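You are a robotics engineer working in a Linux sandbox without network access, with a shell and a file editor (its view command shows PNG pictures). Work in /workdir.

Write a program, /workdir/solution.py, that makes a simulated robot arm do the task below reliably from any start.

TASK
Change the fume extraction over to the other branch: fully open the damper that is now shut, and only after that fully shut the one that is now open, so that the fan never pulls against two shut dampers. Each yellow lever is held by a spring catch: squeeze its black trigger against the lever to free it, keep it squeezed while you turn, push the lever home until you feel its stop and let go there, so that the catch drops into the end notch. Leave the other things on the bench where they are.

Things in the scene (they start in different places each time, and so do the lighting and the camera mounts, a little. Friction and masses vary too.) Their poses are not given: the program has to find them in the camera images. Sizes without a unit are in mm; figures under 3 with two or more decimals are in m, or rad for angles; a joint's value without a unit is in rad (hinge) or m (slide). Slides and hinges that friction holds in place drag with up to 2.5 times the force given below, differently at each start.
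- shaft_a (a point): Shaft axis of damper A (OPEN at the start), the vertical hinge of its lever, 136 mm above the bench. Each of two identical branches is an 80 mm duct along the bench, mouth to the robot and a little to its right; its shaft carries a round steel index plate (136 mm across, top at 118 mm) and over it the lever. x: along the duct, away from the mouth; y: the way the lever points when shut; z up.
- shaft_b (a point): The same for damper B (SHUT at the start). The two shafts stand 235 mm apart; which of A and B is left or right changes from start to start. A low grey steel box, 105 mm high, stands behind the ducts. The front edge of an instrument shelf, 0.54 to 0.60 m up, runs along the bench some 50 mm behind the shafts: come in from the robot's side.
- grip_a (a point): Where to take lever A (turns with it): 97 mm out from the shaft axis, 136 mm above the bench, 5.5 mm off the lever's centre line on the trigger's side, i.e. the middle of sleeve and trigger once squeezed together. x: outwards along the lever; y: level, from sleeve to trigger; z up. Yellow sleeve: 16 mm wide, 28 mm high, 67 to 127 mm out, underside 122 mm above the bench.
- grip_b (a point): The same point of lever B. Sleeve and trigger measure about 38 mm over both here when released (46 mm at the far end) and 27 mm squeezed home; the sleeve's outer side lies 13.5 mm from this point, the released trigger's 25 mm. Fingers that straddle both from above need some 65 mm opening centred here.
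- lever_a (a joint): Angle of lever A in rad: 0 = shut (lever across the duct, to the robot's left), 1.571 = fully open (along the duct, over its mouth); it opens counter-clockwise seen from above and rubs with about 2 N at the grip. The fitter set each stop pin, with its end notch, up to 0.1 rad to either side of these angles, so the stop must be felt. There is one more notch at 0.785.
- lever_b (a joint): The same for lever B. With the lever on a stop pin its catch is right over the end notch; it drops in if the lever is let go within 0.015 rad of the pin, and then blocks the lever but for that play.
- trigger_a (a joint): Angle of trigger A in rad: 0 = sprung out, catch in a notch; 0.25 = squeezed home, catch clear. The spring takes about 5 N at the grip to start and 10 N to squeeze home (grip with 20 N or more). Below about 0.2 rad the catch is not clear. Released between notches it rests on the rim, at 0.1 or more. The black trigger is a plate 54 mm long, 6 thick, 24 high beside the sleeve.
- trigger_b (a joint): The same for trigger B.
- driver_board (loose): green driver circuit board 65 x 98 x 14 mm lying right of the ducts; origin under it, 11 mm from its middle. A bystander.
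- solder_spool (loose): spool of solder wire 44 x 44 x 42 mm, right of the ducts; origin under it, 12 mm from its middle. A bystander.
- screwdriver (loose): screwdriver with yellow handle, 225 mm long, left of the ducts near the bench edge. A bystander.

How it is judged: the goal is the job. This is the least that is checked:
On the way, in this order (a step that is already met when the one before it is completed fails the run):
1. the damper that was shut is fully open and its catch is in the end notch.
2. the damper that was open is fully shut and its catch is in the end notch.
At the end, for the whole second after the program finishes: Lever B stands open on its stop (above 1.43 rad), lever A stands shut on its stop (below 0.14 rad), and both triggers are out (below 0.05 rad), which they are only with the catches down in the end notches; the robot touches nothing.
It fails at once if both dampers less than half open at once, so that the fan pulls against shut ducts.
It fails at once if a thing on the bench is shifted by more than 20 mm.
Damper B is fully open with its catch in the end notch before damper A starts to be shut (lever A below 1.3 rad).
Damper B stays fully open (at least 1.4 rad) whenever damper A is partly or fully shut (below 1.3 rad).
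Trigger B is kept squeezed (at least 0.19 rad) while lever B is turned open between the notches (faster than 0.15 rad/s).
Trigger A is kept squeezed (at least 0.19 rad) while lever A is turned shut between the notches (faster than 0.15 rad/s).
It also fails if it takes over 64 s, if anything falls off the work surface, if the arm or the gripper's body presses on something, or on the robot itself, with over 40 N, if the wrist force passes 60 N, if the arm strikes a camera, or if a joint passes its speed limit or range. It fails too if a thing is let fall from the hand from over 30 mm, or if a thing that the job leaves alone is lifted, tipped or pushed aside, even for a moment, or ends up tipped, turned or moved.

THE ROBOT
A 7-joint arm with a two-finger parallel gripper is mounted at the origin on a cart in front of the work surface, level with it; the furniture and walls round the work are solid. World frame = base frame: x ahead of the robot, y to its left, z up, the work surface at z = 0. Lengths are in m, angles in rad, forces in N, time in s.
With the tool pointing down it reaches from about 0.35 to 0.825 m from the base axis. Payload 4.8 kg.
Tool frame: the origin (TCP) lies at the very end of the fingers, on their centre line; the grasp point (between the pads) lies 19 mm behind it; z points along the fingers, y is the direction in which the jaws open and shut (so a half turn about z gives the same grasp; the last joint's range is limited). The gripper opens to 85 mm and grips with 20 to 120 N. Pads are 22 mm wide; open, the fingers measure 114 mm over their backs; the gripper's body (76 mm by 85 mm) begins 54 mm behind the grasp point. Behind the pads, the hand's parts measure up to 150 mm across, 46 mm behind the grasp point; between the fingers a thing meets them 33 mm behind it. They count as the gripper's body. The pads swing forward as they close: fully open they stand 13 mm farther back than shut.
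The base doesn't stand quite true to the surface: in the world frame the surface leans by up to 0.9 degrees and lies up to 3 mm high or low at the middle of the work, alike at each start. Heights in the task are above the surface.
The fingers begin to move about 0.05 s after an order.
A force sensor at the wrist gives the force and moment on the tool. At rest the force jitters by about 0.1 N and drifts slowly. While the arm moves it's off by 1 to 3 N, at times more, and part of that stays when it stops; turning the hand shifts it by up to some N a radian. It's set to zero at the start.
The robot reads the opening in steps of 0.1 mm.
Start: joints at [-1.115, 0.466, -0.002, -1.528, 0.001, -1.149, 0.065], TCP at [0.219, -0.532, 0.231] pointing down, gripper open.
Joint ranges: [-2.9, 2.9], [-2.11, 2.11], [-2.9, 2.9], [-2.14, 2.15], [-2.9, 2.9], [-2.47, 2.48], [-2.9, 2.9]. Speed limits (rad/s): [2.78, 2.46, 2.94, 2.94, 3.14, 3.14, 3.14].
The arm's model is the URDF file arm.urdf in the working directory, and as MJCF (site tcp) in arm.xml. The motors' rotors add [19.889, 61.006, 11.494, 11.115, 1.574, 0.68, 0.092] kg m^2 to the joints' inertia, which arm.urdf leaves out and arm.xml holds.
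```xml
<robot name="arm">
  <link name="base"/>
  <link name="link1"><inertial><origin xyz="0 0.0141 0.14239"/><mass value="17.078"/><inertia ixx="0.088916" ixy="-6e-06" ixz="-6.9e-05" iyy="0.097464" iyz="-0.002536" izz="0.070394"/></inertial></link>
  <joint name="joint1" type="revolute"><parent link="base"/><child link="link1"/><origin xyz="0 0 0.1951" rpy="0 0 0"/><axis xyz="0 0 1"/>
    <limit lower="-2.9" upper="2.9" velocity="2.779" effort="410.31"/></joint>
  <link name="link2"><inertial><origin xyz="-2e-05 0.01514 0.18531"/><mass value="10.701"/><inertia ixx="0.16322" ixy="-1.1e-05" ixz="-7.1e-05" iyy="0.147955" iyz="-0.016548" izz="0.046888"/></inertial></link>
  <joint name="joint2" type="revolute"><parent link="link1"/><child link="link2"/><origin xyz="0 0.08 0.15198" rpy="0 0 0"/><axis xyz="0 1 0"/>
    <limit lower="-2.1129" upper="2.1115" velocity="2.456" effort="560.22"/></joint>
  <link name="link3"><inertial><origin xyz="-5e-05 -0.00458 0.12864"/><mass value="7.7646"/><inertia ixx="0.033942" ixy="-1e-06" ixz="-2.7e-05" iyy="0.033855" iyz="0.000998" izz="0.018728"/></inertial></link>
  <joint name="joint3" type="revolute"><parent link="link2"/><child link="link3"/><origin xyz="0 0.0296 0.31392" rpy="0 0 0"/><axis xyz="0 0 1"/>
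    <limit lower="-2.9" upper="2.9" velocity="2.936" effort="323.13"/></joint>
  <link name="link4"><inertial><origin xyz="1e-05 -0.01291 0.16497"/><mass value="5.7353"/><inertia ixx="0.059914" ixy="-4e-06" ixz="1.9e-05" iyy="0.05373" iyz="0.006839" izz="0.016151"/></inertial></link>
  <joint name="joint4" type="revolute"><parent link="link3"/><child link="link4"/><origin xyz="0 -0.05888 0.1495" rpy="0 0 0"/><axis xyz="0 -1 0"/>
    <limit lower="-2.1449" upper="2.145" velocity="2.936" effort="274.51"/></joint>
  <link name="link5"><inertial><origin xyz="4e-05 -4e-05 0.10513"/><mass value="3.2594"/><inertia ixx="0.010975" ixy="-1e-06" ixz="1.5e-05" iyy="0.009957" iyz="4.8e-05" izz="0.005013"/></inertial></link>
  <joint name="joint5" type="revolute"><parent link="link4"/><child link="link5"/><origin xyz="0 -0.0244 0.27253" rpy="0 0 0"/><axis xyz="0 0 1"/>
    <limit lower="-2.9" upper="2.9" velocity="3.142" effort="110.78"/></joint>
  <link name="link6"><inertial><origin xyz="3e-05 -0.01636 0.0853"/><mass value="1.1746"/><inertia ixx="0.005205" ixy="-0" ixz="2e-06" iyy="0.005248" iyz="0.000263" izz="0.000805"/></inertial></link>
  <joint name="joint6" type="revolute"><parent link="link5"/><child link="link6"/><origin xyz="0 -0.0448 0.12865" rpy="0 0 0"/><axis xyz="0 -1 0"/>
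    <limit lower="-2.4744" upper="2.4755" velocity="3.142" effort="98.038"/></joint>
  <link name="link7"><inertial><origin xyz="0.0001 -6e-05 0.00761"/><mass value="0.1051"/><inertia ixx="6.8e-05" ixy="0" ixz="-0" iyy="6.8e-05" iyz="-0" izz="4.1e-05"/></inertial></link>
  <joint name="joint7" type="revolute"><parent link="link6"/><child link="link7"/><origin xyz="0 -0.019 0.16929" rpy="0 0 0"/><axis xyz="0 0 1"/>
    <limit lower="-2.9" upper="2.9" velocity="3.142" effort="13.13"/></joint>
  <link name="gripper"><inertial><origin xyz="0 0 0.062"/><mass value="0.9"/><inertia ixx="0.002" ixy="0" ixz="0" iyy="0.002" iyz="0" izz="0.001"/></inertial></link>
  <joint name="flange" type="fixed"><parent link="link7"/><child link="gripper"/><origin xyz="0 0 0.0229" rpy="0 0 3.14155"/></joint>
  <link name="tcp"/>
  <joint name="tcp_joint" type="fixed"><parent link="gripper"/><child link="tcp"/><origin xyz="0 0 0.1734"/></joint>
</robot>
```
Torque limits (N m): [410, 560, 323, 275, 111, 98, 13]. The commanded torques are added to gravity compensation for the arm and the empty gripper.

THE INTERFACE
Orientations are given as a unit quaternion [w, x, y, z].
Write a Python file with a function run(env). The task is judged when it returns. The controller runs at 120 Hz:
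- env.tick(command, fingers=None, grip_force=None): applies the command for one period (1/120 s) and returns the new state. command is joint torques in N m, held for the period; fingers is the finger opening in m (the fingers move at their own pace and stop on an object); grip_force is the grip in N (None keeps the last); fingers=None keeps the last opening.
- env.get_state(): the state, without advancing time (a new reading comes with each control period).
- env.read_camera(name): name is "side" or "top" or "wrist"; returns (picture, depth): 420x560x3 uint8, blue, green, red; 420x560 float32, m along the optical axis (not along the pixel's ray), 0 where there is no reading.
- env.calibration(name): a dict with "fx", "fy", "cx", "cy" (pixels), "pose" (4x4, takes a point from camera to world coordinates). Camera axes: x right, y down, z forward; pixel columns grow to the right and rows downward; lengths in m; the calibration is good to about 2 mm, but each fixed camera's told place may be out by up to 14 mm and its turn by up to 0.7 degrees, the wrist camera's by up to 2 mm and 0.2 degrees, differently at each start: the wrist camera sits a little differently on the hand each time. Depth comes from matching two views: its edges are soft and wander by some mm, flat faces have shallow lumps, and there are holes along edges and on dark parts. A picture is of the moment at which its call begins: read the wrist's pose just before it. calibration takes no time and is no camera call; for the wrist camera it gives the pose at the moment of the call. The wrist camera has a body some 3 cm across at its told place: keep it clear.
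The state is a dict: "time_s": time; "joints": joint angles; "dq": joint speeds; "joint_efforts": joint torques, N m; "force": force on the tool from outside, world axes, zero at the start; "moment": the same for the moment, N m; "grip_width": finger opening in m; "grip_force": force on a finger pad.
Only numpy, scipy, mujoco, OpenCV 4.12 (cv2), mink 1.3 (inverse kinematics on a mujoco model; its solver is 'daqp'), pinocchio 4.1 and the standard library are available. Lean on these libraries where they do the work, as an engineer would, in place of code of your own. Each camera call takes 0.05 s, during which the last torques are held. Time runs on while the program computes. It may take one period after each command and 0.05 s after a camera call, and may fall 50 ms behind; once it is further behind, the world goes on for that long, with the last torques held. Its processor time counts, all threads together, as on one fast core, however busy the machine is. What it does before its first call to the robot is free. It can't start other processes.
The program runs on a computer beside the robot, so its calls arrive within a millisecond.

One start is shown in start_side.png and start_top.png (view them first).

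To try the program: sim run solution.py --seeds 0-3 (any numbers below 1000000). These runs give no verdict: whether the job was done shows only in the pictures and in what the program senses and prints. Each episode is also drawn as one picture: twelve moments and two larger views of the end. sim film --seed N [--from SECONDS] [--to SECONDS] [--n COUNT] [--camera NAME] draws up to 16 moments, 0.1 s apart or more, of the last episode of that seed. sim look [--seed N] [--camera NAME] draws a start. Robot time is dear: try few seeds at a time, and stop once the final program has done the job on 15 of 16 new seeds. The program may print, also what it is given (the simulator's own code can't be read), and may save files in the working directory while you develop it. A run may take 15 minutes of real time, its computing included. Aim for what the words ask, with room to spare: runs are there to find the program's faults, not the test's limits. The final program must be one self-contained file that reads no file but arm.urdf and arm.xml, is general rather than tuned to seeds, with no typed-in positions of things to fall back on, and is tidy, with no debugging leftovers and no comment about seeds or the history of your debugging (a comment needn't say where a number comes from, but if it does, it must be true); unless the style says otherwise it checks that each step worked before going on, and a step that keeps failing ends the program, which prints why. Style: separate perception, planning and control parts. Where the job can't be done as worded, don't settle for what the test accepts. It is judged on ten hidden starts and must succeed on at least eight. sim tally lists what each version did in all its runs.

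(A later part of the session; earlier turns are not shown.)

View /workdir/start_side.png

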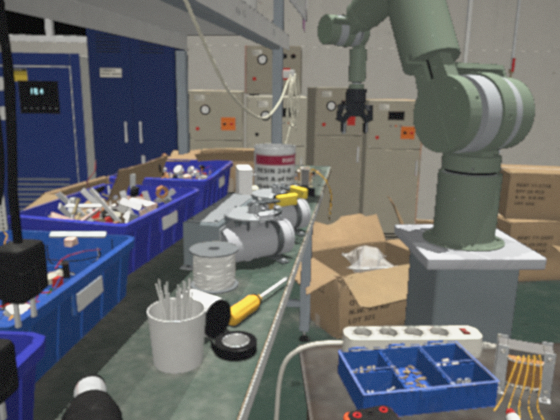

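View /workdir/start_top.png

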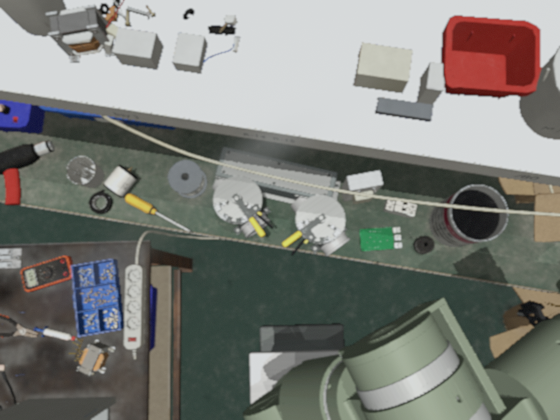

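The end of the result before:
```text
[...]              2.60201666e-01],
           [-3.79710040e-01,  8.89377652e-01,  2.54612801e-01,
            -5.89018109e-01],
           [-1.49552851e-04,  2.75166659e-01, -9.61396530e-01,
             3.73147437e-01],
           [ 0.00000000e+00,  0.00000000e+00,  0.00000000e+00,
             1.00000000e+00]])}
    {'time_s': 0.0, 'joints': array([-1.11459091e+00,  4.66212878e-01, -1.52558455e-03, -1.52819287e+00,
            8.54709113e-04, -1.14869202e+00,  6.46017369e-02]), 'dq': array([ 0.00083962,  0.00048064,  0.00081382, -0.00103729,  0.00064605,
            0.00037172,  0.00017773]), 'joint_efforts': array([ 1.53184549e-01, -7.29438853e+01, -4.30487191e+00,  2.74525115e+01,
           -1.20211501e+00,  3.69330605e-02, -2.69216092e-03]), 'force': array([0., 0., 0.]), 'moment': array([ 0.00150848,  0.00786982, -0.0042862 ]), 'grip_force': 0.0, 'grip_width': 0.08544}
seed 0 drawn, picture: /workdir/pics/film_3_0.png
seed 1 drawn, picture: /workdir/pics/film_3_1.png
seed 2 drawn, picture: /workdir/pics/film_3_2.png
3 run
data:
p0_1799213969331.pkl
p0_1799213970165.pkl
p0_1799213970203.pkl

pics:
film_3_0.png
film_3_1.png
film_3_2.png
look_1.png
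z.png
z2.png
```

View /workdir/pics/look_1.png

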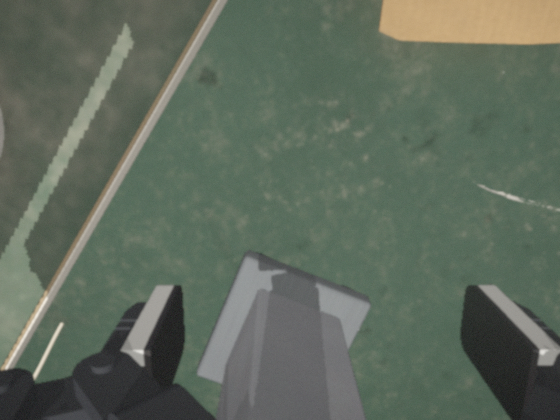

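```bash
cd /workdir; cat > an.py <<'E'
import numpy as np, pickle, glob, cv2, mujoco
np.set_printoptions(precision=4,suppress=True,linewidth=150)
def cloud(d,c):
    v,u=np.indices(d.shape)
    P=np.stack([(u-c['cx'])/c['fx']*d,(v-c['cy'])/c['fy']*d,d],-1)
    return P@c['pose'][:3,:3].T+c['pose'][:3,3]
E
cat > a1.py <<'E'
from an import *
rows=[]
for f in sorted(glob.glob('data/p0*')):
    o=pickle.load(open(f,'rb'))
    p,d,c=o['top'];P=cloud(d,c)
    h=cv2.applyColorMap(np.clip(P[...,2]/0.2*255,0,255).astype(np.uint8),cv2.COLORMAP_JET);h[d==0]=0
    rows.append(cv2.resize(np.hstack([p[130:290,170:400],h[130:290,170:400]]),None,fx=3,fy=3,interpolation=cv2.INTER_NEAREST))
    hsv=cv2.cvtColor(p,cv2.COLOR_BGR2HSV)
    m=((hsv[...,0]>18)&(hsv[...,0]<36)&(hsv[...,1]>110)&(hsv[...,2]>100)).astype(np.uint8)
    n,l,st,_=cv2.connectedComponentsWithStats(m)
    for i in range(1,n):
        k=(l==i)&(d>0)
        if k.sum()>5: print(st[i],np.median(P[k],0),np.median(hsv[k],0))
    p,d,c=o['side'];P=cloud(d,c)
    k=(d>0)&(P[...,2]>0.25)&(P[...,0]>0.4)&(P[...,0]<0.8)&(abs(P[...,1])<0.4)&(P[...,2]<1.3)
    Q=P[k]
    for z in np.arange(0.25,1.0,0.05):
        q=Q[(Q[:,2]>z)&(Q[:,2]<z+.05)]
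        if len(q): print(round(z,2),len(q),q[q[:,0].argsort()[len(q)//20]])
cv2.imwrite('pics/z.png',np.vstack(rows))
m=mujoco.MjModel.from_xml_path('arm.xml');dd=mujoco.MjData(m);dd.qpos[:]=o['s']['joints'];mujoco.mj_forward(m,dd)
T=np.eye(4);T[:3,:3]=dd.site_xmat[0].reshape(3,3);T[:3,3]=dd.site_xpos[0];print(T);print(np.linalg.inv(T)@o['wrist'][2]['pose']);print(dd.xpos)
E
python3 a1.py
```

View /workdir/pics/z.png

View /workdir/pics/film_3_0.png

```text
[120 172  31  25 325] [0.588  0.4892 0.0286] [ 20. 171. 145.]
[179 193  21  18 178] [0.516  0.3027 0.1418] [ 25. 144. 219.]
[202 203   5   5  15] [0.5139 0.2706 0.119 ] [ 19.  133.  162.5]
[320 219  17  20 155] [ 0.4414 -0.0532  0.1399] [ 26. 142. 219.]
[ 68 329   6  10  17] [ 0.1585  0.6843 -0.0173] [ 20. 119. 123.]
[ 69 342   3   3   7] [ 0.1307  0.6857 -0.0145] [ 19. 119. 118.]
0.3 6 [ 0.6077 -0.3987  0.3172]
0.4 10 [ 0.6693 -0.0886  0.4157]
0.45 11 [ 0.6885 -0.0733  0.4597]
0.5 752 [ 0.5809 -0.2653  0.5469]
0.55 1504 [ 0.5475 -0.2892  0.558 ]
0.6 35 [ 0.5655 -0.2431  0.6013]
0.65 18 [ 0.598  -0.3909  0.6528]
[125 182  32  23 329] [0.5986 0.4854 0.0349] [ 22. 155. 199.]
[207 189  22  14 164] [0.5736 0.2359 0.1449] [ 26. 140. 218.]
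[230 200   4   4  14] [0.5618 0.2105 0.1045] [ 21.  124.5 188. ]
[341 238  15  23 156] [ 0.4314 -0.1034  0.1417] [ 26. 140. 217.]
0.3 12 [ 0.6162 -0.3988  0.311 ]
0.35 2 [ 0.6759 -0.0875  0.396 ]
0.4 1 [ 0.6855 -0.1905  0.4   ]
0.45 6 [0.7107 0.0392 0.4946]
0.5 1573 [ 0.571  -0.2196  0.5493]
0.55 849 [ 0.5512 -0.3383  0.5744]
0.6 10 [ 0.6054 -0.3714  0.6357]
0.65 103 [ 0.6124 -0.3944  0.6756]
[127 176  31  25 315] [0.6125 0.4755 0.0408] [ 22. 157. 197.]
[202 189  22  15 152] [0.5616 0.2487 0.1519] [ 25. 146. 199.]
[225 199   4   3   9] [0.5535 0.2111 0.1232] [ 22.  117.5 174. ]
[345 226   4   5  15] [ 0.4661 -0.1133  0.1331] [ 20. 127. 178.]
[336 231  15  22 153] [ 0.4326 -0.1008  0.1461] [ 25.  142.5 213. ]
0.35 1 [ 0.6735 -0.2278  0.3617]
0.5 1451 [ 0.5734 -0.3687  0.5305]
0.55 951 [ 0.5566 -0.2973  0.5719]
0.6 14 [ 0.5686 -0.392   0.6006]
0.65 93 [ 0.6087 -0.3855  0.6672]
[[ 0.3801 -0.9249 -0.0006  0.2184]
 [-0.9249 -0.3801  0.0014 -0.5314]
 [-0.0015  0.     -1.      0.2306]
 [ 0.      0.      0.      1.    ]]
[[-0.0004 -0.9618 -0.2737  0.069 ]
 [ 1.     -0.0004 -0.0003 -0.0168]
 [ 0.0002 -0.2737  0.9618 -0.1427]
 [ 0.      0.      0.      1.    ]]
[[ 0.      0.      0.    ]
 [ 0.      0.      0.1951]
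 [ 0.0718  0.0352  0.3471]
 [ 0.1606 -0.0784  0.6275]
 [ 0.1373 -0.1646  0.7611]
 [ 0.2244 -0.3985  0.6491]
 [ 0.2357 -0.5236  0.5962]
 [ 0.2185 -0.5317  0.4269]
 [ 0.2185 -0.5316  0.404 ]]
```

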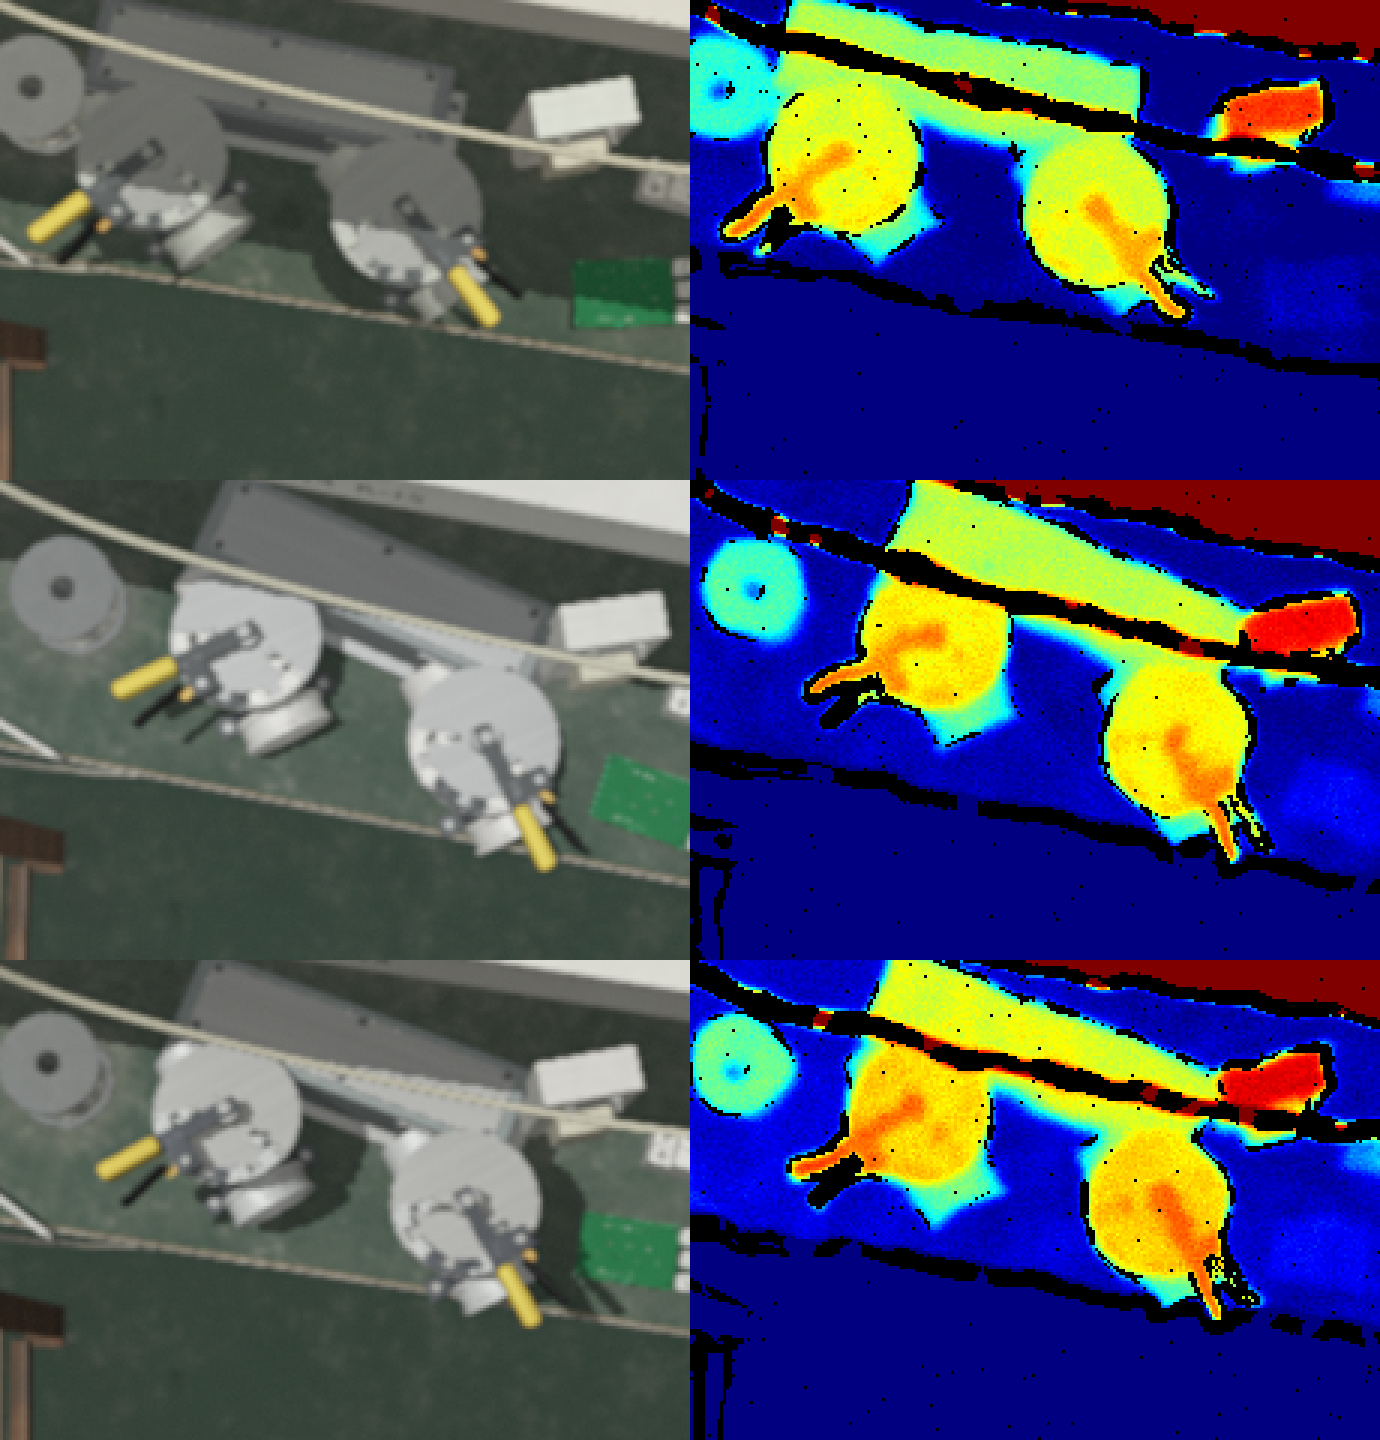

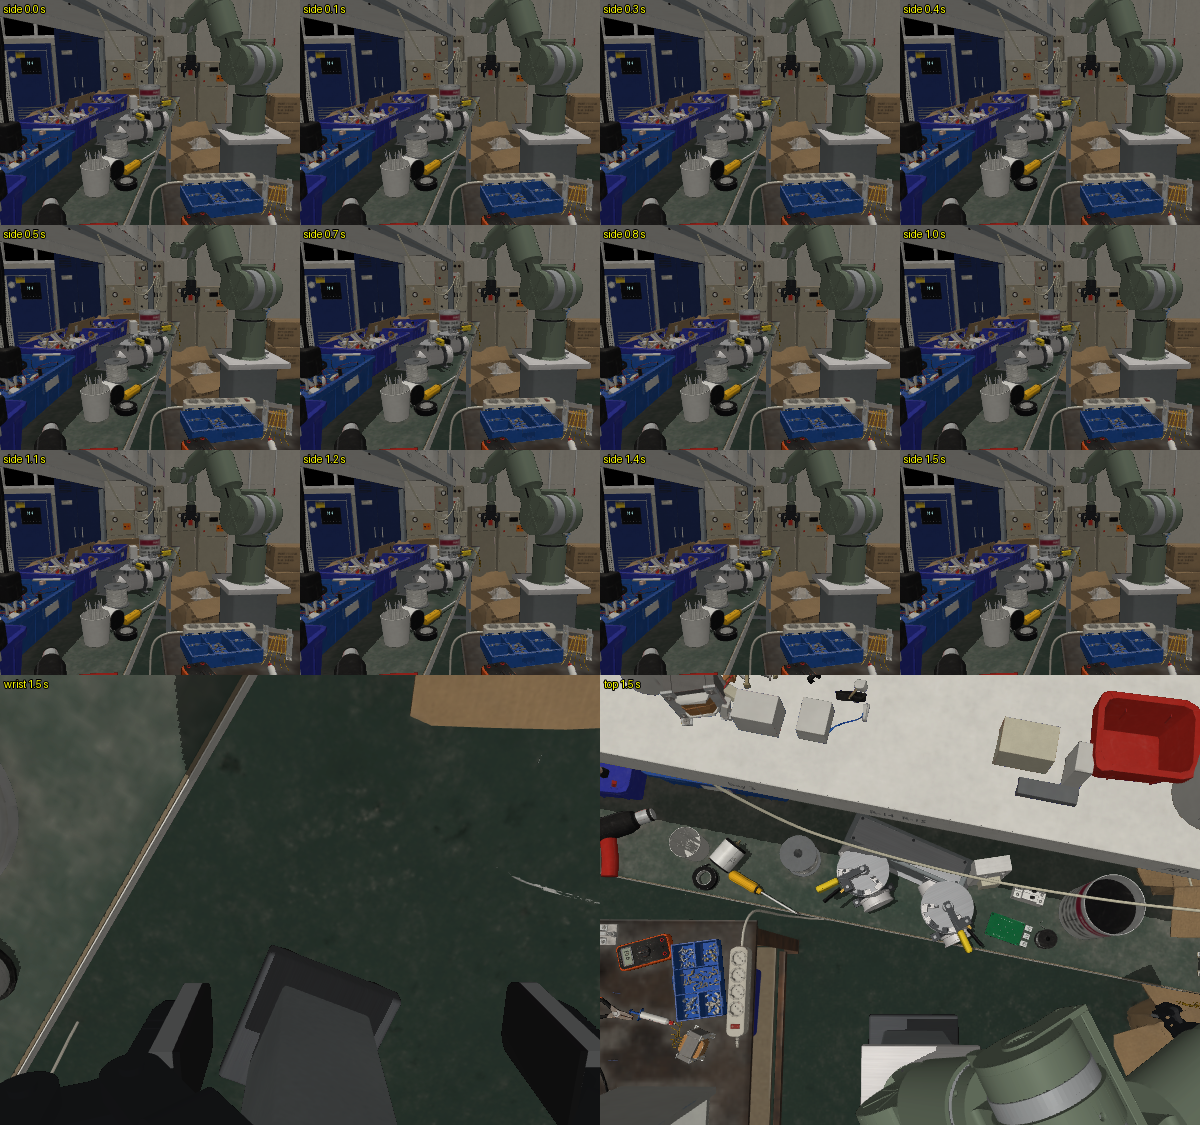

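```bash
cd /workdir; cat > a2.py <<'E'
from an import *
rows=[]
for f in sorted(glob.glob('data/p0*')):
    o=pickle.load(open(f,'rb'))
    p,d,c=o['top'];P=cloud(d,c)
    k=(d>0)&(P[...,2]>0.5)&(P[...,2]<0.65)&(P[...,0]>0.45)
    Q=P[k]
    for y in np.arange(-0.3,0.41,0.1):
        q=Q[abs(Q[:,1]-y)<0.01]; print('shelf',np.median(q[q[:,0].argsort()[:12]],0))
    k=(d>0)&(P[...,2]>0.22)&(P[...,2]<0.5)&(P[...,0]>0.45)&(abs(P[...,1])<0.4)&(P[...,0]<0.62)
    Q=P[k];print(Q[Q[:,1].argsort()][::max(1,len(Q)//15)])
    # ortho height
    k=(d>0)&(abs(P[...,2]-0.13)<0.02)
    img=np.zeros((500,900,3),np.uint8)
    for q,col in zip(P[k],p[k]): cv2.circle(img,(int((0.45-q[1])*1000),int((0.8-q[0])*1000)),2,col.tolist(),-1)
    for x in range(0,900,100): cv2.line(img,(x+50,0),(x+50,500),(0,0,255));cv2.line(img,(0,x),(900,x),(0,0,255))
    rows.append(np.hstack([img,cv2.resize(o['side'][0][0:250,150:400],None,fx=2,fy=2)]))
cv2.imwrite('pics/z.png',np.vstack(rows))
E
python3 a2.py
```

View /workdir/pics/z.png

```text
shelf [ 0.5338 -0.3053  0.5724]
shelf [ 0.5506 -0.2068  0.5826]
shelf [ 0.5692 -0.108   0.5815]
shelf [ 0.5908 -0.008   0.5882]
shelf [0.6073 0.0936 0.5794]
shelf [0.6318 0.1917 0.5825]
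shelf [0.649  0.2987 0.5968]
shelf [0.6681 0.393  0.5869]
[[ 0.496  -0.3994  0.2878]
 [ 0.5035 -0.3841  0.2676]
 [ 0.5496 -0.2839  0.4999]
 [ 0.5257 -0.2548  0.2289]
 [ 0.5308 -0.2349  0.2312]
 [ 0.5336 -0.2255  0.2298]
 [ 0.5332 -0.2147  0.2341]
 [ 0.6078 -0.2006  0.3354]
 [ 0.5832 -0.1652  0.4657]
 [ 0.5824 -0.1103  0.4996]
 [ 0.6073 -0.0778  0.4408]
 [ 0.612  -0.0676  0.4228]
 [ 0.6045 -0.0581  0.4539]
 [ 0.6066  0.1038  0.2605]
 [ 0.6041  0.1079  0.2728]
 [ 0.6037  0.1125  0.2752]]
shelf [ 0.5486 -0.3081  0.5854]
shelf [ 0.569  -0.2073  0.5861]
shelf [ 0.5887 -0.1073  0.5923]
shelf [ 0.6105 -0.0058  0.5975]
shelf [0.6286 0.092  0.5896]
shelf [0.654  0.1918 0.5931]
shelf [0.6698 0.2921 0.5964]
shelf [0.694  0.3919 0.5922]
[[ 0.5814 -0.3993  0.3578]
 [ 0.5333 -0.3724  0.2461]
 [ 0.5386 -0.3677  0.2249]
 [ 0.5242 -0.3667  0.2401]
 [ 0.5857 -0.3589  0.3937]
 [ 0.5307 -0.3506  0.2666]
 [ 0.5248 -0.3431  0.2944]
 [ 0.5725 -0.3265  0.47  ]
 [ 0.6107 -0.2526  0.3619]
 [ 0.5886 -0.2228  0.4731]
 [ 0.6025 -0.1999  0.4388]
 [ 0.594  -0.1821  0.4856]
 [ 0.5795 -0.0769  0.229 ]
 [ 0.5791 -0.0726  0.2466]
 [ 0.5793 -0.0678  0.2452]
 [ 0.6155 -0.066   0.4904]
 [ 0.5851 -0.0634  0.2408]
 [ 0.5822 -0.0582  0.2433]
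 [ 0.6161  0.0328  0.2387]]
shelf [ 0.5513 -0.3087  0.6007]
shelf [ 0.5695 -0.2061  0.5892]
shelf [ 0.5918 -0.1088  0.5912]
shelf [ 0.609  -0.0025  0.581 ]
shelf [0.6296 0.0919 0.603 ]
shelf [0.6524 0.1951 0.5864]
shelf [0.67   0.2936 0.5879]
shelf [0.6913 0.3921 0.595 ]
[[ 0.5447 -0.3796  0.2243]
 [ 0.5762 -0.3722  0.424 ]
 [ 0.5346 -0.3657  0.226 ]
 [ 0.5358 -0.3517  0.2705]
 [ 0.5291 -0.3495  0.2986]
 [ 0.5313 -0.3469  0.2849]
 [ 0.5391 -0.3189  0.2403]
 [ 0.5731 -0.1327  0.2563]
 [ 0.5779 -0.1294  0.2444]
 [ 0.5714 -0.1263  0.2671]
 [ 0.5764 -0.1232  0.2537]
 [ 0.5858 -0.0954  0.2356]
 [ 0.5832 -0.0863  0.2513]
 [ 0.5808 -0.0811  0.2513]
 [ 0.6011 -0.0531  0.2306]
 [ 0.5991 -0.0499  0.2414]
 [ 0.5925 -0.0458  0.2628]
 [ 0.6179  0.0535  0.2423]]
```

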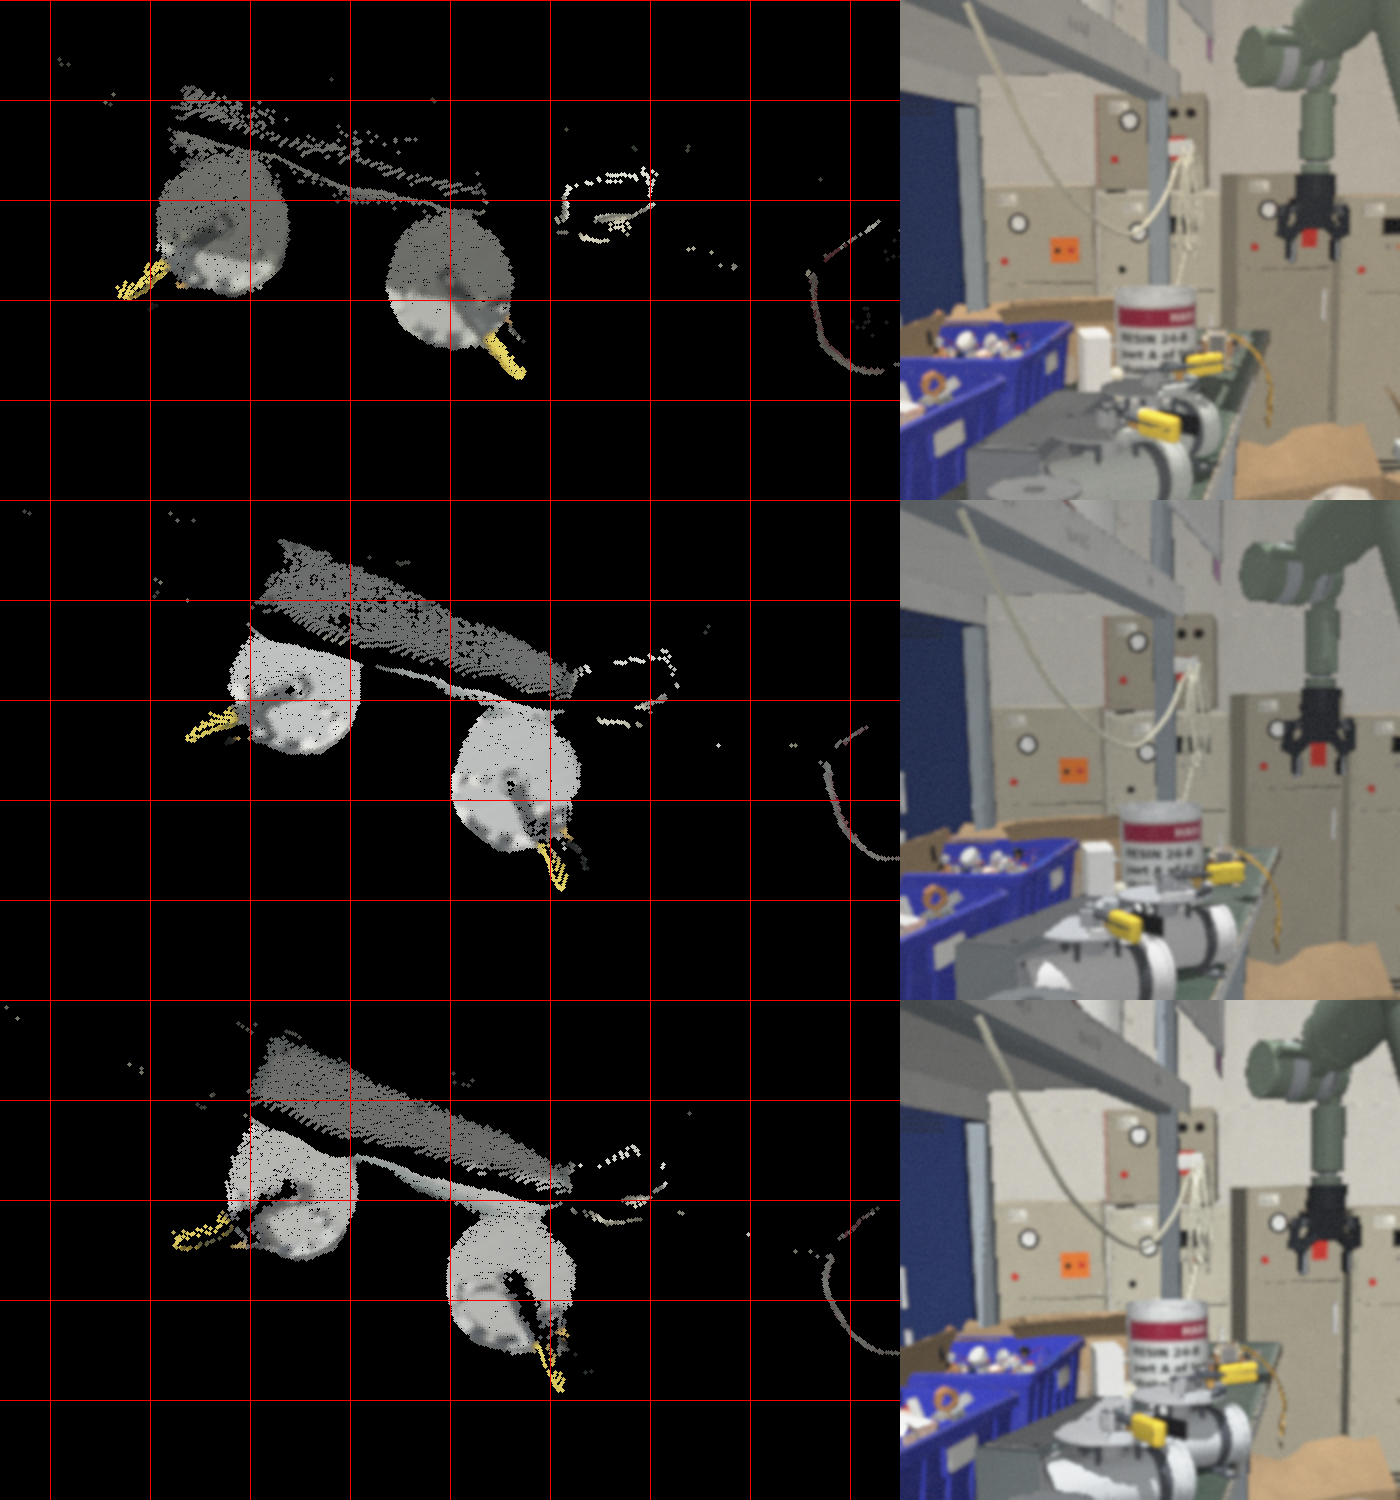

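```bash
cd /workdir; cat > solution.py <<'E'
"""Change the fume extraction over: open damper B, then shut damper A."""
from dataclasses import dataclass

import cv2
import mink
import mujoco
import numpy as np
from scipy.interpolate import BPoly
from scipy.spatial.transform import Rotation

DT = 1 / 120

# Damper dimensions (m).
GRIP_RADIUS = 0.097
SLEEVE_INNER, SLEEVE_OUTER = 0.067, 0.127
SLEEVE_WIDTH, SLEEVE_HEIGHT, SLEEVE_TOP = 0.016, 0.028, 0.150
PLATE_RADIUS, PLATE_TOP = 0.068, 0.118
SHAFT_SPACING = 0.235
GRASP_DEPTH = 0.019


class StepFailed(Exception):
    """A step did not have the expected result."""


def heading(angle):
    return np.array([np.cos(angle), np.sin(angle), 0.0])


def wrap(angle):
    return (angle + np.pi) % (2 * np.pi) - np.pi


def ease(s):
    s = np.clip(s, 0.0, 1.0)
    return s ** 3 * (10 - 15 * s + 6 * s * s)


# ---------------------------------------------------------------- perception

@dataclass
class Lever:
    shaft: np.ndarray
    angle: float


class View:
    def __init__(self, env, camera):
        self.calibration = c = env.calibration(camera)
        self.picture, self.depth = env.read_camera(camera)
        self.rotation, self.origin = c["pose"][:3, :3], c["pose"][:3, 3]

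    def rays(self, u, v):
        c = self.calibration
        local = np.stack([(u - c["cx"]) / c["fx"], (v - c["cy"]) / c["fy"], np.ones(np.shape(u))], -1)
        return local @ self.rotation.T

    def points(self, mask):
        v, u = np.nonzero(mask & (self.depth > 0))
        return self.origin + self.rays(u, v) * self.depth[v, u, None]

    def on_level(self, u, v, z):
        rays = self.rays(u, v)
        return self.origin + rays * ((z - self.origin[2]) / rays[:, 2:])

    def yellow_blobs(self, min_area):
        hsv = cv2.cvtColor(self.picture, cv2.COLOR_BGR2HSV)
        mask = cv2.inRange(hsv, (20, 100, 55), (36, 255, 255))
        count, labels, stats, _ = cv2.connectedComponentsWithStats(mask)
        return [labels == i for i in range(1, count) if stats[i, cv2.CC_STAT_AREA] >= min_area]


def find_levers(view):
    cloud = view.points(view.depth > 0)
    cloud = cloud[np.abs(cloud[:, 2] - 0.125) < 0.045]
    levers = []
    for blob in view.yellow_blobs(50):
        points = view.points(blob)
        if len(points) < 10 or abs(np.percentile(points[:, 2], 70) - SLEEVE_TOP) > 0.04:
            continue
        v, u = np.nonzero(blob)
        flat = view.on_level(u, v, np.percentile(points[:, 2], 70))
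        middle = flat.mean(0)
        axis = np.linalg.svd(flat - middle, full_matrices=False)[2][0]
        if not 0.04 < np.ptp(flat @ axis) < 0.09:
            continue
        support = [np.sum(np.linalg.norm((cloud - middle + s * GRIP_RADIUS * axis)[:, :2], axis=1) < 0.05) for s in (1, -1)]
        axis = axis if support[0] > support[1] else -axis
        levers.append(Lever(middle - GRIP_RADIUS * axis, np.arctan2(axis[1], axis[0]) % (2 * np.pi)))
        print(levers[-1], support)
    a, b = levers
    return (a, b) if wrap(a.angle - b.angle) > 0 else (b, a)


# ------------------------------------------------------------------ planning

def hand_pose(point, yaw, tilt):
    rotation = Rotation.from_euler("ZYX", [yaw, -tilt, np.pi]).as_matrix()
    pose = np.eye(4)
    pose[:3, :3] = rotation
    pose[:3, 3] = point + GRASP_DEPTH * rotation[:, 2]
    return pose


def lever_pose(lever, tilt, turn=0.0, out=0.0, side=0.0, up=0.0, twist=0.0, back=0.0):
    angle = lever.angle + turn
    point = (lever.shaft + (GRIP_RADIUS + out) * heading(angle) + side * heading(angle + np.pi / 2)
             + [0, 0, up - 0.008])
    pose = hand_pose(point, angle + np.pi + twist, tilt)
    pose[:3, 3] -= back * pose[:3, 2]
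    return pose


class Kinematics:
    def __init__(self):
        self.model = mujoco.MjModel.from_xml_path("arm.xml")
        self.configuration = mink.Configuration(self.model)
        self.hand = mink.FrameTask("tcp", "site", position_cost=1.0, orientation_cost=0.3)
        self.elbow = mink.PostureTask(self.model, cost=[0, 0, 0.1, 0, 0, 0, 0])
        self.elbow.set_target(np.zeros(7))
        self.limits = [mink.ConfigurationLimit(self.model, min_distance_from_limits=0.04)]

    def forward(self, q):
        self.configuration.update(q)
        return self.configuration.get_transform_frame_to_world("tcp", "site").as_matrix()

    def solve(self, pose, q, steps=30):
        self.configuration.update(q)
        self.hand.set_target(mink.SE3.from_matrix(pose))
        for _ in range(steps):
            step = mink.solve_ik(self.configuration, [self.hand, self.elbow], 1.0, "daqp", 1e-6, limits=self.limits)
            self.configuration.integrate_inplace(step * min(1.0, 0.4 / (np.abs(step).max() + 1e-12)), 1.0)
            if np.abs(step).max() < 1e-4:
                break
        return self.configuration.q.copy()


def choose_tilt(kin, lever, q):
    nearest = wrap(np.arctan2(-lever.shaft[1], -lever.shaft[0]) - lever.angle)
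    for tilt in np.radians(np.arange(15, -13, -3)):
        q = kin.solve(lever_pose(lever, tilt, turn=nearest), q, steps=12)
        if abs(q[3]) < 2.05:
            return tilt
    raise StepFailed("the lever is too close to the robot's base")


def transit_path(kin, q, goal):
    controls = [q]
    for pose in (kin.forward(q), goal):
        azimuth = np.arctan2(pose[1, 3], pose[0, 3])
        yaw = np.arctan2(pose[1, 0], pose[0, 0])
        controls.append(kin.solve(hand_pose(0.42 * heading(azimuth) + [0, 0, 0.29], yaw, 0.0), controls[-1]))
    controls.append(kin.solve(goal, controls[-1]))
    return BPoly(np.array(controls)[:, None, :], [0, 1])


# ------------------------------------------------------------------- control

class Arm:
    BANDWIDTH = np.array([20, 20, 20, 20, 26, 30, 35.0])
    TORQUE_LIMIT = np.array([410, 560, 323, 275, 111, 98, 13.0])

    def __init__(self, env, kin):
        self.env, self.kin = env, kin
        self.data = mujoco.MjData(kin.model)
        self.state = env.get_state()
        self.target = self.state["joints"].copy()
        self.integral = np.zeros(7)
        self.opening = 0.085

    def step(self, target):
        q, dq, w = self.state["joints"], self.state["dq"], self.BANDWIDTH
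        error = self.target - q
        self.integral = np.clip(self.integral + error * DT, -0.002, 0.002)
        wanted = w * w * (error + 0.15 * w * self.integral) + 1.8 * w * ((target - self.target) / DT - dq)
        self.data.qpos[:] = q
        mujoco.mj_forward(self.kin.model, self.data)
        torque = np.zeros(7)
        mujoco.mj_mulM(self.kin.model, self.data, torque, wanted)
        self.target = target
        self.state = self.env.tick(np.clip(torque, -0.8 * self.TORQUE_LIMIT, 0.8 * self.TORQUE_LIMIT), self.opening, 40.0)

    def hold(self, seconds):
        for _ in range(round(seconds / DT)):
            self.step(self.target)

    def follow(self, path):
        speed = np.abs(path.derivative()(np.linspace(0, 1, 20))).max()
        ticks = round(max(1.5, 1.4 * speed) / DT)
        for q in path(ease(np.arange(1, ticks + 1) / ticks)):
            self.step(q)
E
cat > devlib.py <<'E'
import pickle, time, numpy as np
class Rec:
    def __init__(s,env): s.env=env; s.log=[]; s.shots=[]; s.last=None
    def tick(s,c,f=None,g=None):
        st=s.env.tick(c,f,g); s.log.append((dict(st),np.array(c),f)); return st
    def get_state(s): return s.env.get_state()
    def calibration(s,n): s.last=s.env.calibration(n); return s.last
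    def read_camera(s,n):
        p,d=s.env.read_camera(n); s.shots.append((n,p,d,s.last,s.env.get_state()['time_s'])); return p,d
    def save(s,tag,extra=None):
        fn='data/%s_%d.pkl'%(tag,time.time()*1000); pickle.dump((s.log,s.shots,extra),open(fn,'wb')); print(fn)
E
cat > p1.py <<'E'
def run(env):
    kin=Kinematics(); env=Rec(env); arm=Arm(env,kin); T=[]
    st=arm.step
    def step(t): st(t); T.append(t)
    arm.step=step
    a,b=find_levers(View(env,'top'))
    arm.opening=0.058
    for l in (b,a):
        t=choose_tilt(kin,l,arm.target); print('tilt',np.degrees(t))
        p=transit_path(kin,arm.target,lever_pose(l,t,back=0.10,side=0.0))
        arm.state=env.get_state()
        arm.follow(p); arm.hold(0.3); print(arm.state['time_s'],arm.target, arm.state['joints']-arm.target)
        View(env,'wrist')
    env.save('p1',T)
E
cat solution.py devlib.py p1.py > probe1.py; sim run probe1.py --seeds 2-3
```

```text
seed 2: ran (10.5 s)
  peaks (forces smoothed over 0.04 s; joint_speed as a share of its limit): {'wrist_N': 0.8, 'joint_speed': 0.48}
  printed:
    Lever(shaft=array([0.60593281, 0.15881752, 0.15629637]), angle=np.float64(2.0296438601216042)) [np.int64(1017), np.int64(0)]
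    Lever(shaft=array([ 0.51515373, -0.06110792,  0.15168181]), angle=np.float64(3.5732745125492955)) [np.int64(1032), np.int64(0)]
    tilt 14.999999999999998
    3.9167 [ 6.55641628e-01  5.68505973e-01  1.28625730e-09 -1.44998967e+00
     -2.77040255e-01 -1.18906925e+00  1.87992270e+00] [-1.86172780e-04 -2.70831580e-04 -4.55026548e-05  2.15169496e-04
     -1.74919562e-05 -2.72506917e-05 -2.02173733e-05]
    tilt -3.0000000000000004
    9.15 [-1.20305045e-01  2.45018514e-01  1.00959547e-09 -1.87289630e+00
     -3.13170263e-02 -1.06847965e+00 -5.36250504e-01] [-2.71661083e-04 -3.18940056e-05  3.63225036e-04 -7.96338917e-05
      2.17073577e-05 -2.69399744e-05 -3.66707175e-04]
    data/p1_1799214156782.pkl
seed 3: ran (10.51 s)
  peaks (forces smoothed over 0.04 s; joint_speed as a share of its limit): {'wrist_N': 0.8, 'joint_speed': 0.48}
  printed:
    Lever(shaft=array([0.58163393, 0.14403439, 0.14781841]), angle=np.float64(2.1092689725452374)) [np.int64(1024), np.int64(0)]
    Lever(shaft=array([ 0.51084631, -0.07975172,  0.15307903]), angle=np.float64(3.7063114207951955)) [np.int64(1053), np.int64(0)]
    tilt 9.0
    3.825 [ 5.88628886e-01  4.76123931e-01  2.48071796e-10 -1.58223198e+00
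     -1.76443326e-01 -1.09755411e+00  1.70270462e+00] [-1.65328017e-04 -2.00228162e-04 -1.56721597e-05  1.78119137e-04
     -8.02361522e-06 -3.45261863e-06 -3.49225738e-05]
    tilt -3.0000000000000004
    9.1583 [-1.78877804e-01  2.56191939e-01  1.82743853e-09 -1.85538103e+00
     -4.04228200e-02 -1.06891946e+00 -7.23416225e-01] [-4.05635478e-04 -6.70376391e-05 -6.86736877e-05 -3.24079296e-05
      2.27358311e-05  6.67050416e-06 -5.85298047e-04]
    data/p1_1799214157508.pkl
seed 2 drawn, picture: /workdir/pics/film_5_2.png
seed 3 drawn, picture: /workdir/pics/film_5_3.png
2 run
```

```bash
cd /workdir; cat > a3.py <<'E'
from an import *
rows=[]
for f in sorted(glob.glob('data/p1*')):
    log,shots,T=pickle.load(open(f,'rb'))
    q=np.array([l[0]['joints'] for l in log]);print('err',np.abs(q-T).max(0))
    F=np.array([l[0]['force'] for l in log]);print(F[::60])
    print(np.array([l[1] for l in log])[200:210])
    for n,p,d,c,t in shots[1:]:
        P=cloud(d,c)
        h=cv2.applyColorMap(np.clip((P[...,2]-0.09)/0.07*255,0,255).astype(np.uint8),cv2.COLORMAP_JET);h[d==0]=0
        rows.append(np.hstack([p,h]))
cv2.imwrite('pics/z.png',np.vstack(rows))
E
python3 a3.py
```

View /workdir/pics/z.png

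View /workdir/pics/film_5_2.png

```text
err [0.0036 0.0026 0.0011 0.0088 0.009  0.0099 0.0077]
[[-0.0321 -0.2862 -0.0237]
 [ 0.1389 -0.1399  0.1401]
 [-0.9671 -1.1402  0.4248]
 [-0.0864  0.7075 -0.8049]
 [ 1.065  -1.3457 -1.2029]
 [ 0.0443  0.2866  0.8856]
 [-0.4618 -0.3839  0.2597]
 [ 0.1721 -0.4941  0.0788]
 [ 0.1624 -0.116   0.3295]
 [ 0.3826 -0.6071  0.4276]
 [ 0.4134 -0.8277 -0.8864]
 [-0.3471  0.7176  0.39  ]
 [-0.1513  0.0123  0.0319]
 [-0.1552 -0.6609 -1.2224]
 [ 0.4746  0.2896  0.7933]
 [ 0.3454 -0.0811  0.9431]
 [ 0.3317  0.277   0.6815]
 [ 0.0642 -0.1351 -0.291 ]
 [-0.0569  0.1044 -0.1016]]
[[ 59.6568   5.6571  13.7486 -17.3868  -8.128    4.5351   1.1328]
 [ 58.5708   7.9219  13.5787 -16.9389  -8.1354   4.4662   1.1326]
 [ 57.1549   7.184   12.8924 -16.993   -8.2908   4.3476   1.132 ]
 [ 58.0235   4.9778  13.2942 -17.0444  -8.2254   4.2814   1.1249]
 [ 57.4847   7.9393  13.3165 -16.5044  -8.1711   4.1193   1.1193]
 [ 56.4809   8.3029  12.7063 -16.2955  -8.2691   4.0387   1.1258]
 [ 55.8786   9.224   13.3066 -16.0903  -8.2987   3.8858   1.1204]
 [ 55.5084  16.0575  13.66   -16.7598  -8.2195   3.8187   1.1126]
 [ 53.4647  28.4762  13.6748 -15.82    -8.1619   3.6689   1.1236]
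 [ 52.6903  43.8268  13.6385 -15.3562  -8.3607   3.5434   1.1104]]
err [0.0034 0.0025 0.0011 0.0083 0.0087 0.0089 0.0074]
[[-0.0601 -0.1015 -0.1622]
 [-0.2765 -0.5738  0.153 ]
 [-0.3709  0.0315 -1.5787]
 [-0.4567 -2.1894 -1.1733]
 [-1.5707  0.5149  0.2119]
 [-0.758   0.585   0.0304]
 [-0.398  -0.2438 -0.4611]
 [-0.3338 -0.429  -0.2868]
 [-0.3918 -0.2704 -0.4171]
 [ 0.1744  0.1846 -0.1925]
 [ 0.2454 -0.9124 -0.5967]
 [ 0.2491 -0.1754 -0.149 ]
 [ 0.1862 -0.3066  0.6258]
 [ 0.3648  0.1993  0.7842]
 [ 0.5273  0.1325 -0.5442]
 [-0.6318 -0.1828 -0.1965]
 [-0.2572 -0.3881  0.0695]
 [-0.2924 -0.2758 -0.789 ]
 [-0.54    0.1785 -0.5805]]
[[ 56.2483   4.7587  12.8444 -18.8688  -7.9229   5.6134   1.1012]
 [ 54.1389   1.2501  12.0395 -18.6352  -8.0907   5.6024   1.0981]
 [ 53.5617   5.41    13.075  -18.032   -8.0011   5.6378   1.0886]
 [ 54.6482   3.6616  13.5737 -17.9184  -8.0516   5.5802   1.0851]
 [ 52.0848   7.7078  12.996  -18.0234  -8.1385   5.6331   1.088 ]
 [ 51.5468   8.4154  13.0151 -18.2754  -7.9179   5.634    1.0818]
 [ 50.6863   5.3484  13.1562 -18.0325  -7.9604   5.5532   1.0872]
 [ 49.3902   8.4748  12.8317 -17.5859  -8.0991   5.6281   1.0738]
 [ 48.4161  11.1444  13.6139 -18.1578  -8.0331   5.5834   1.0694]
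 [ 49.1117  24.1412  12.9328 -17.5058  -8.0591   5.5536   1.0705]]
```

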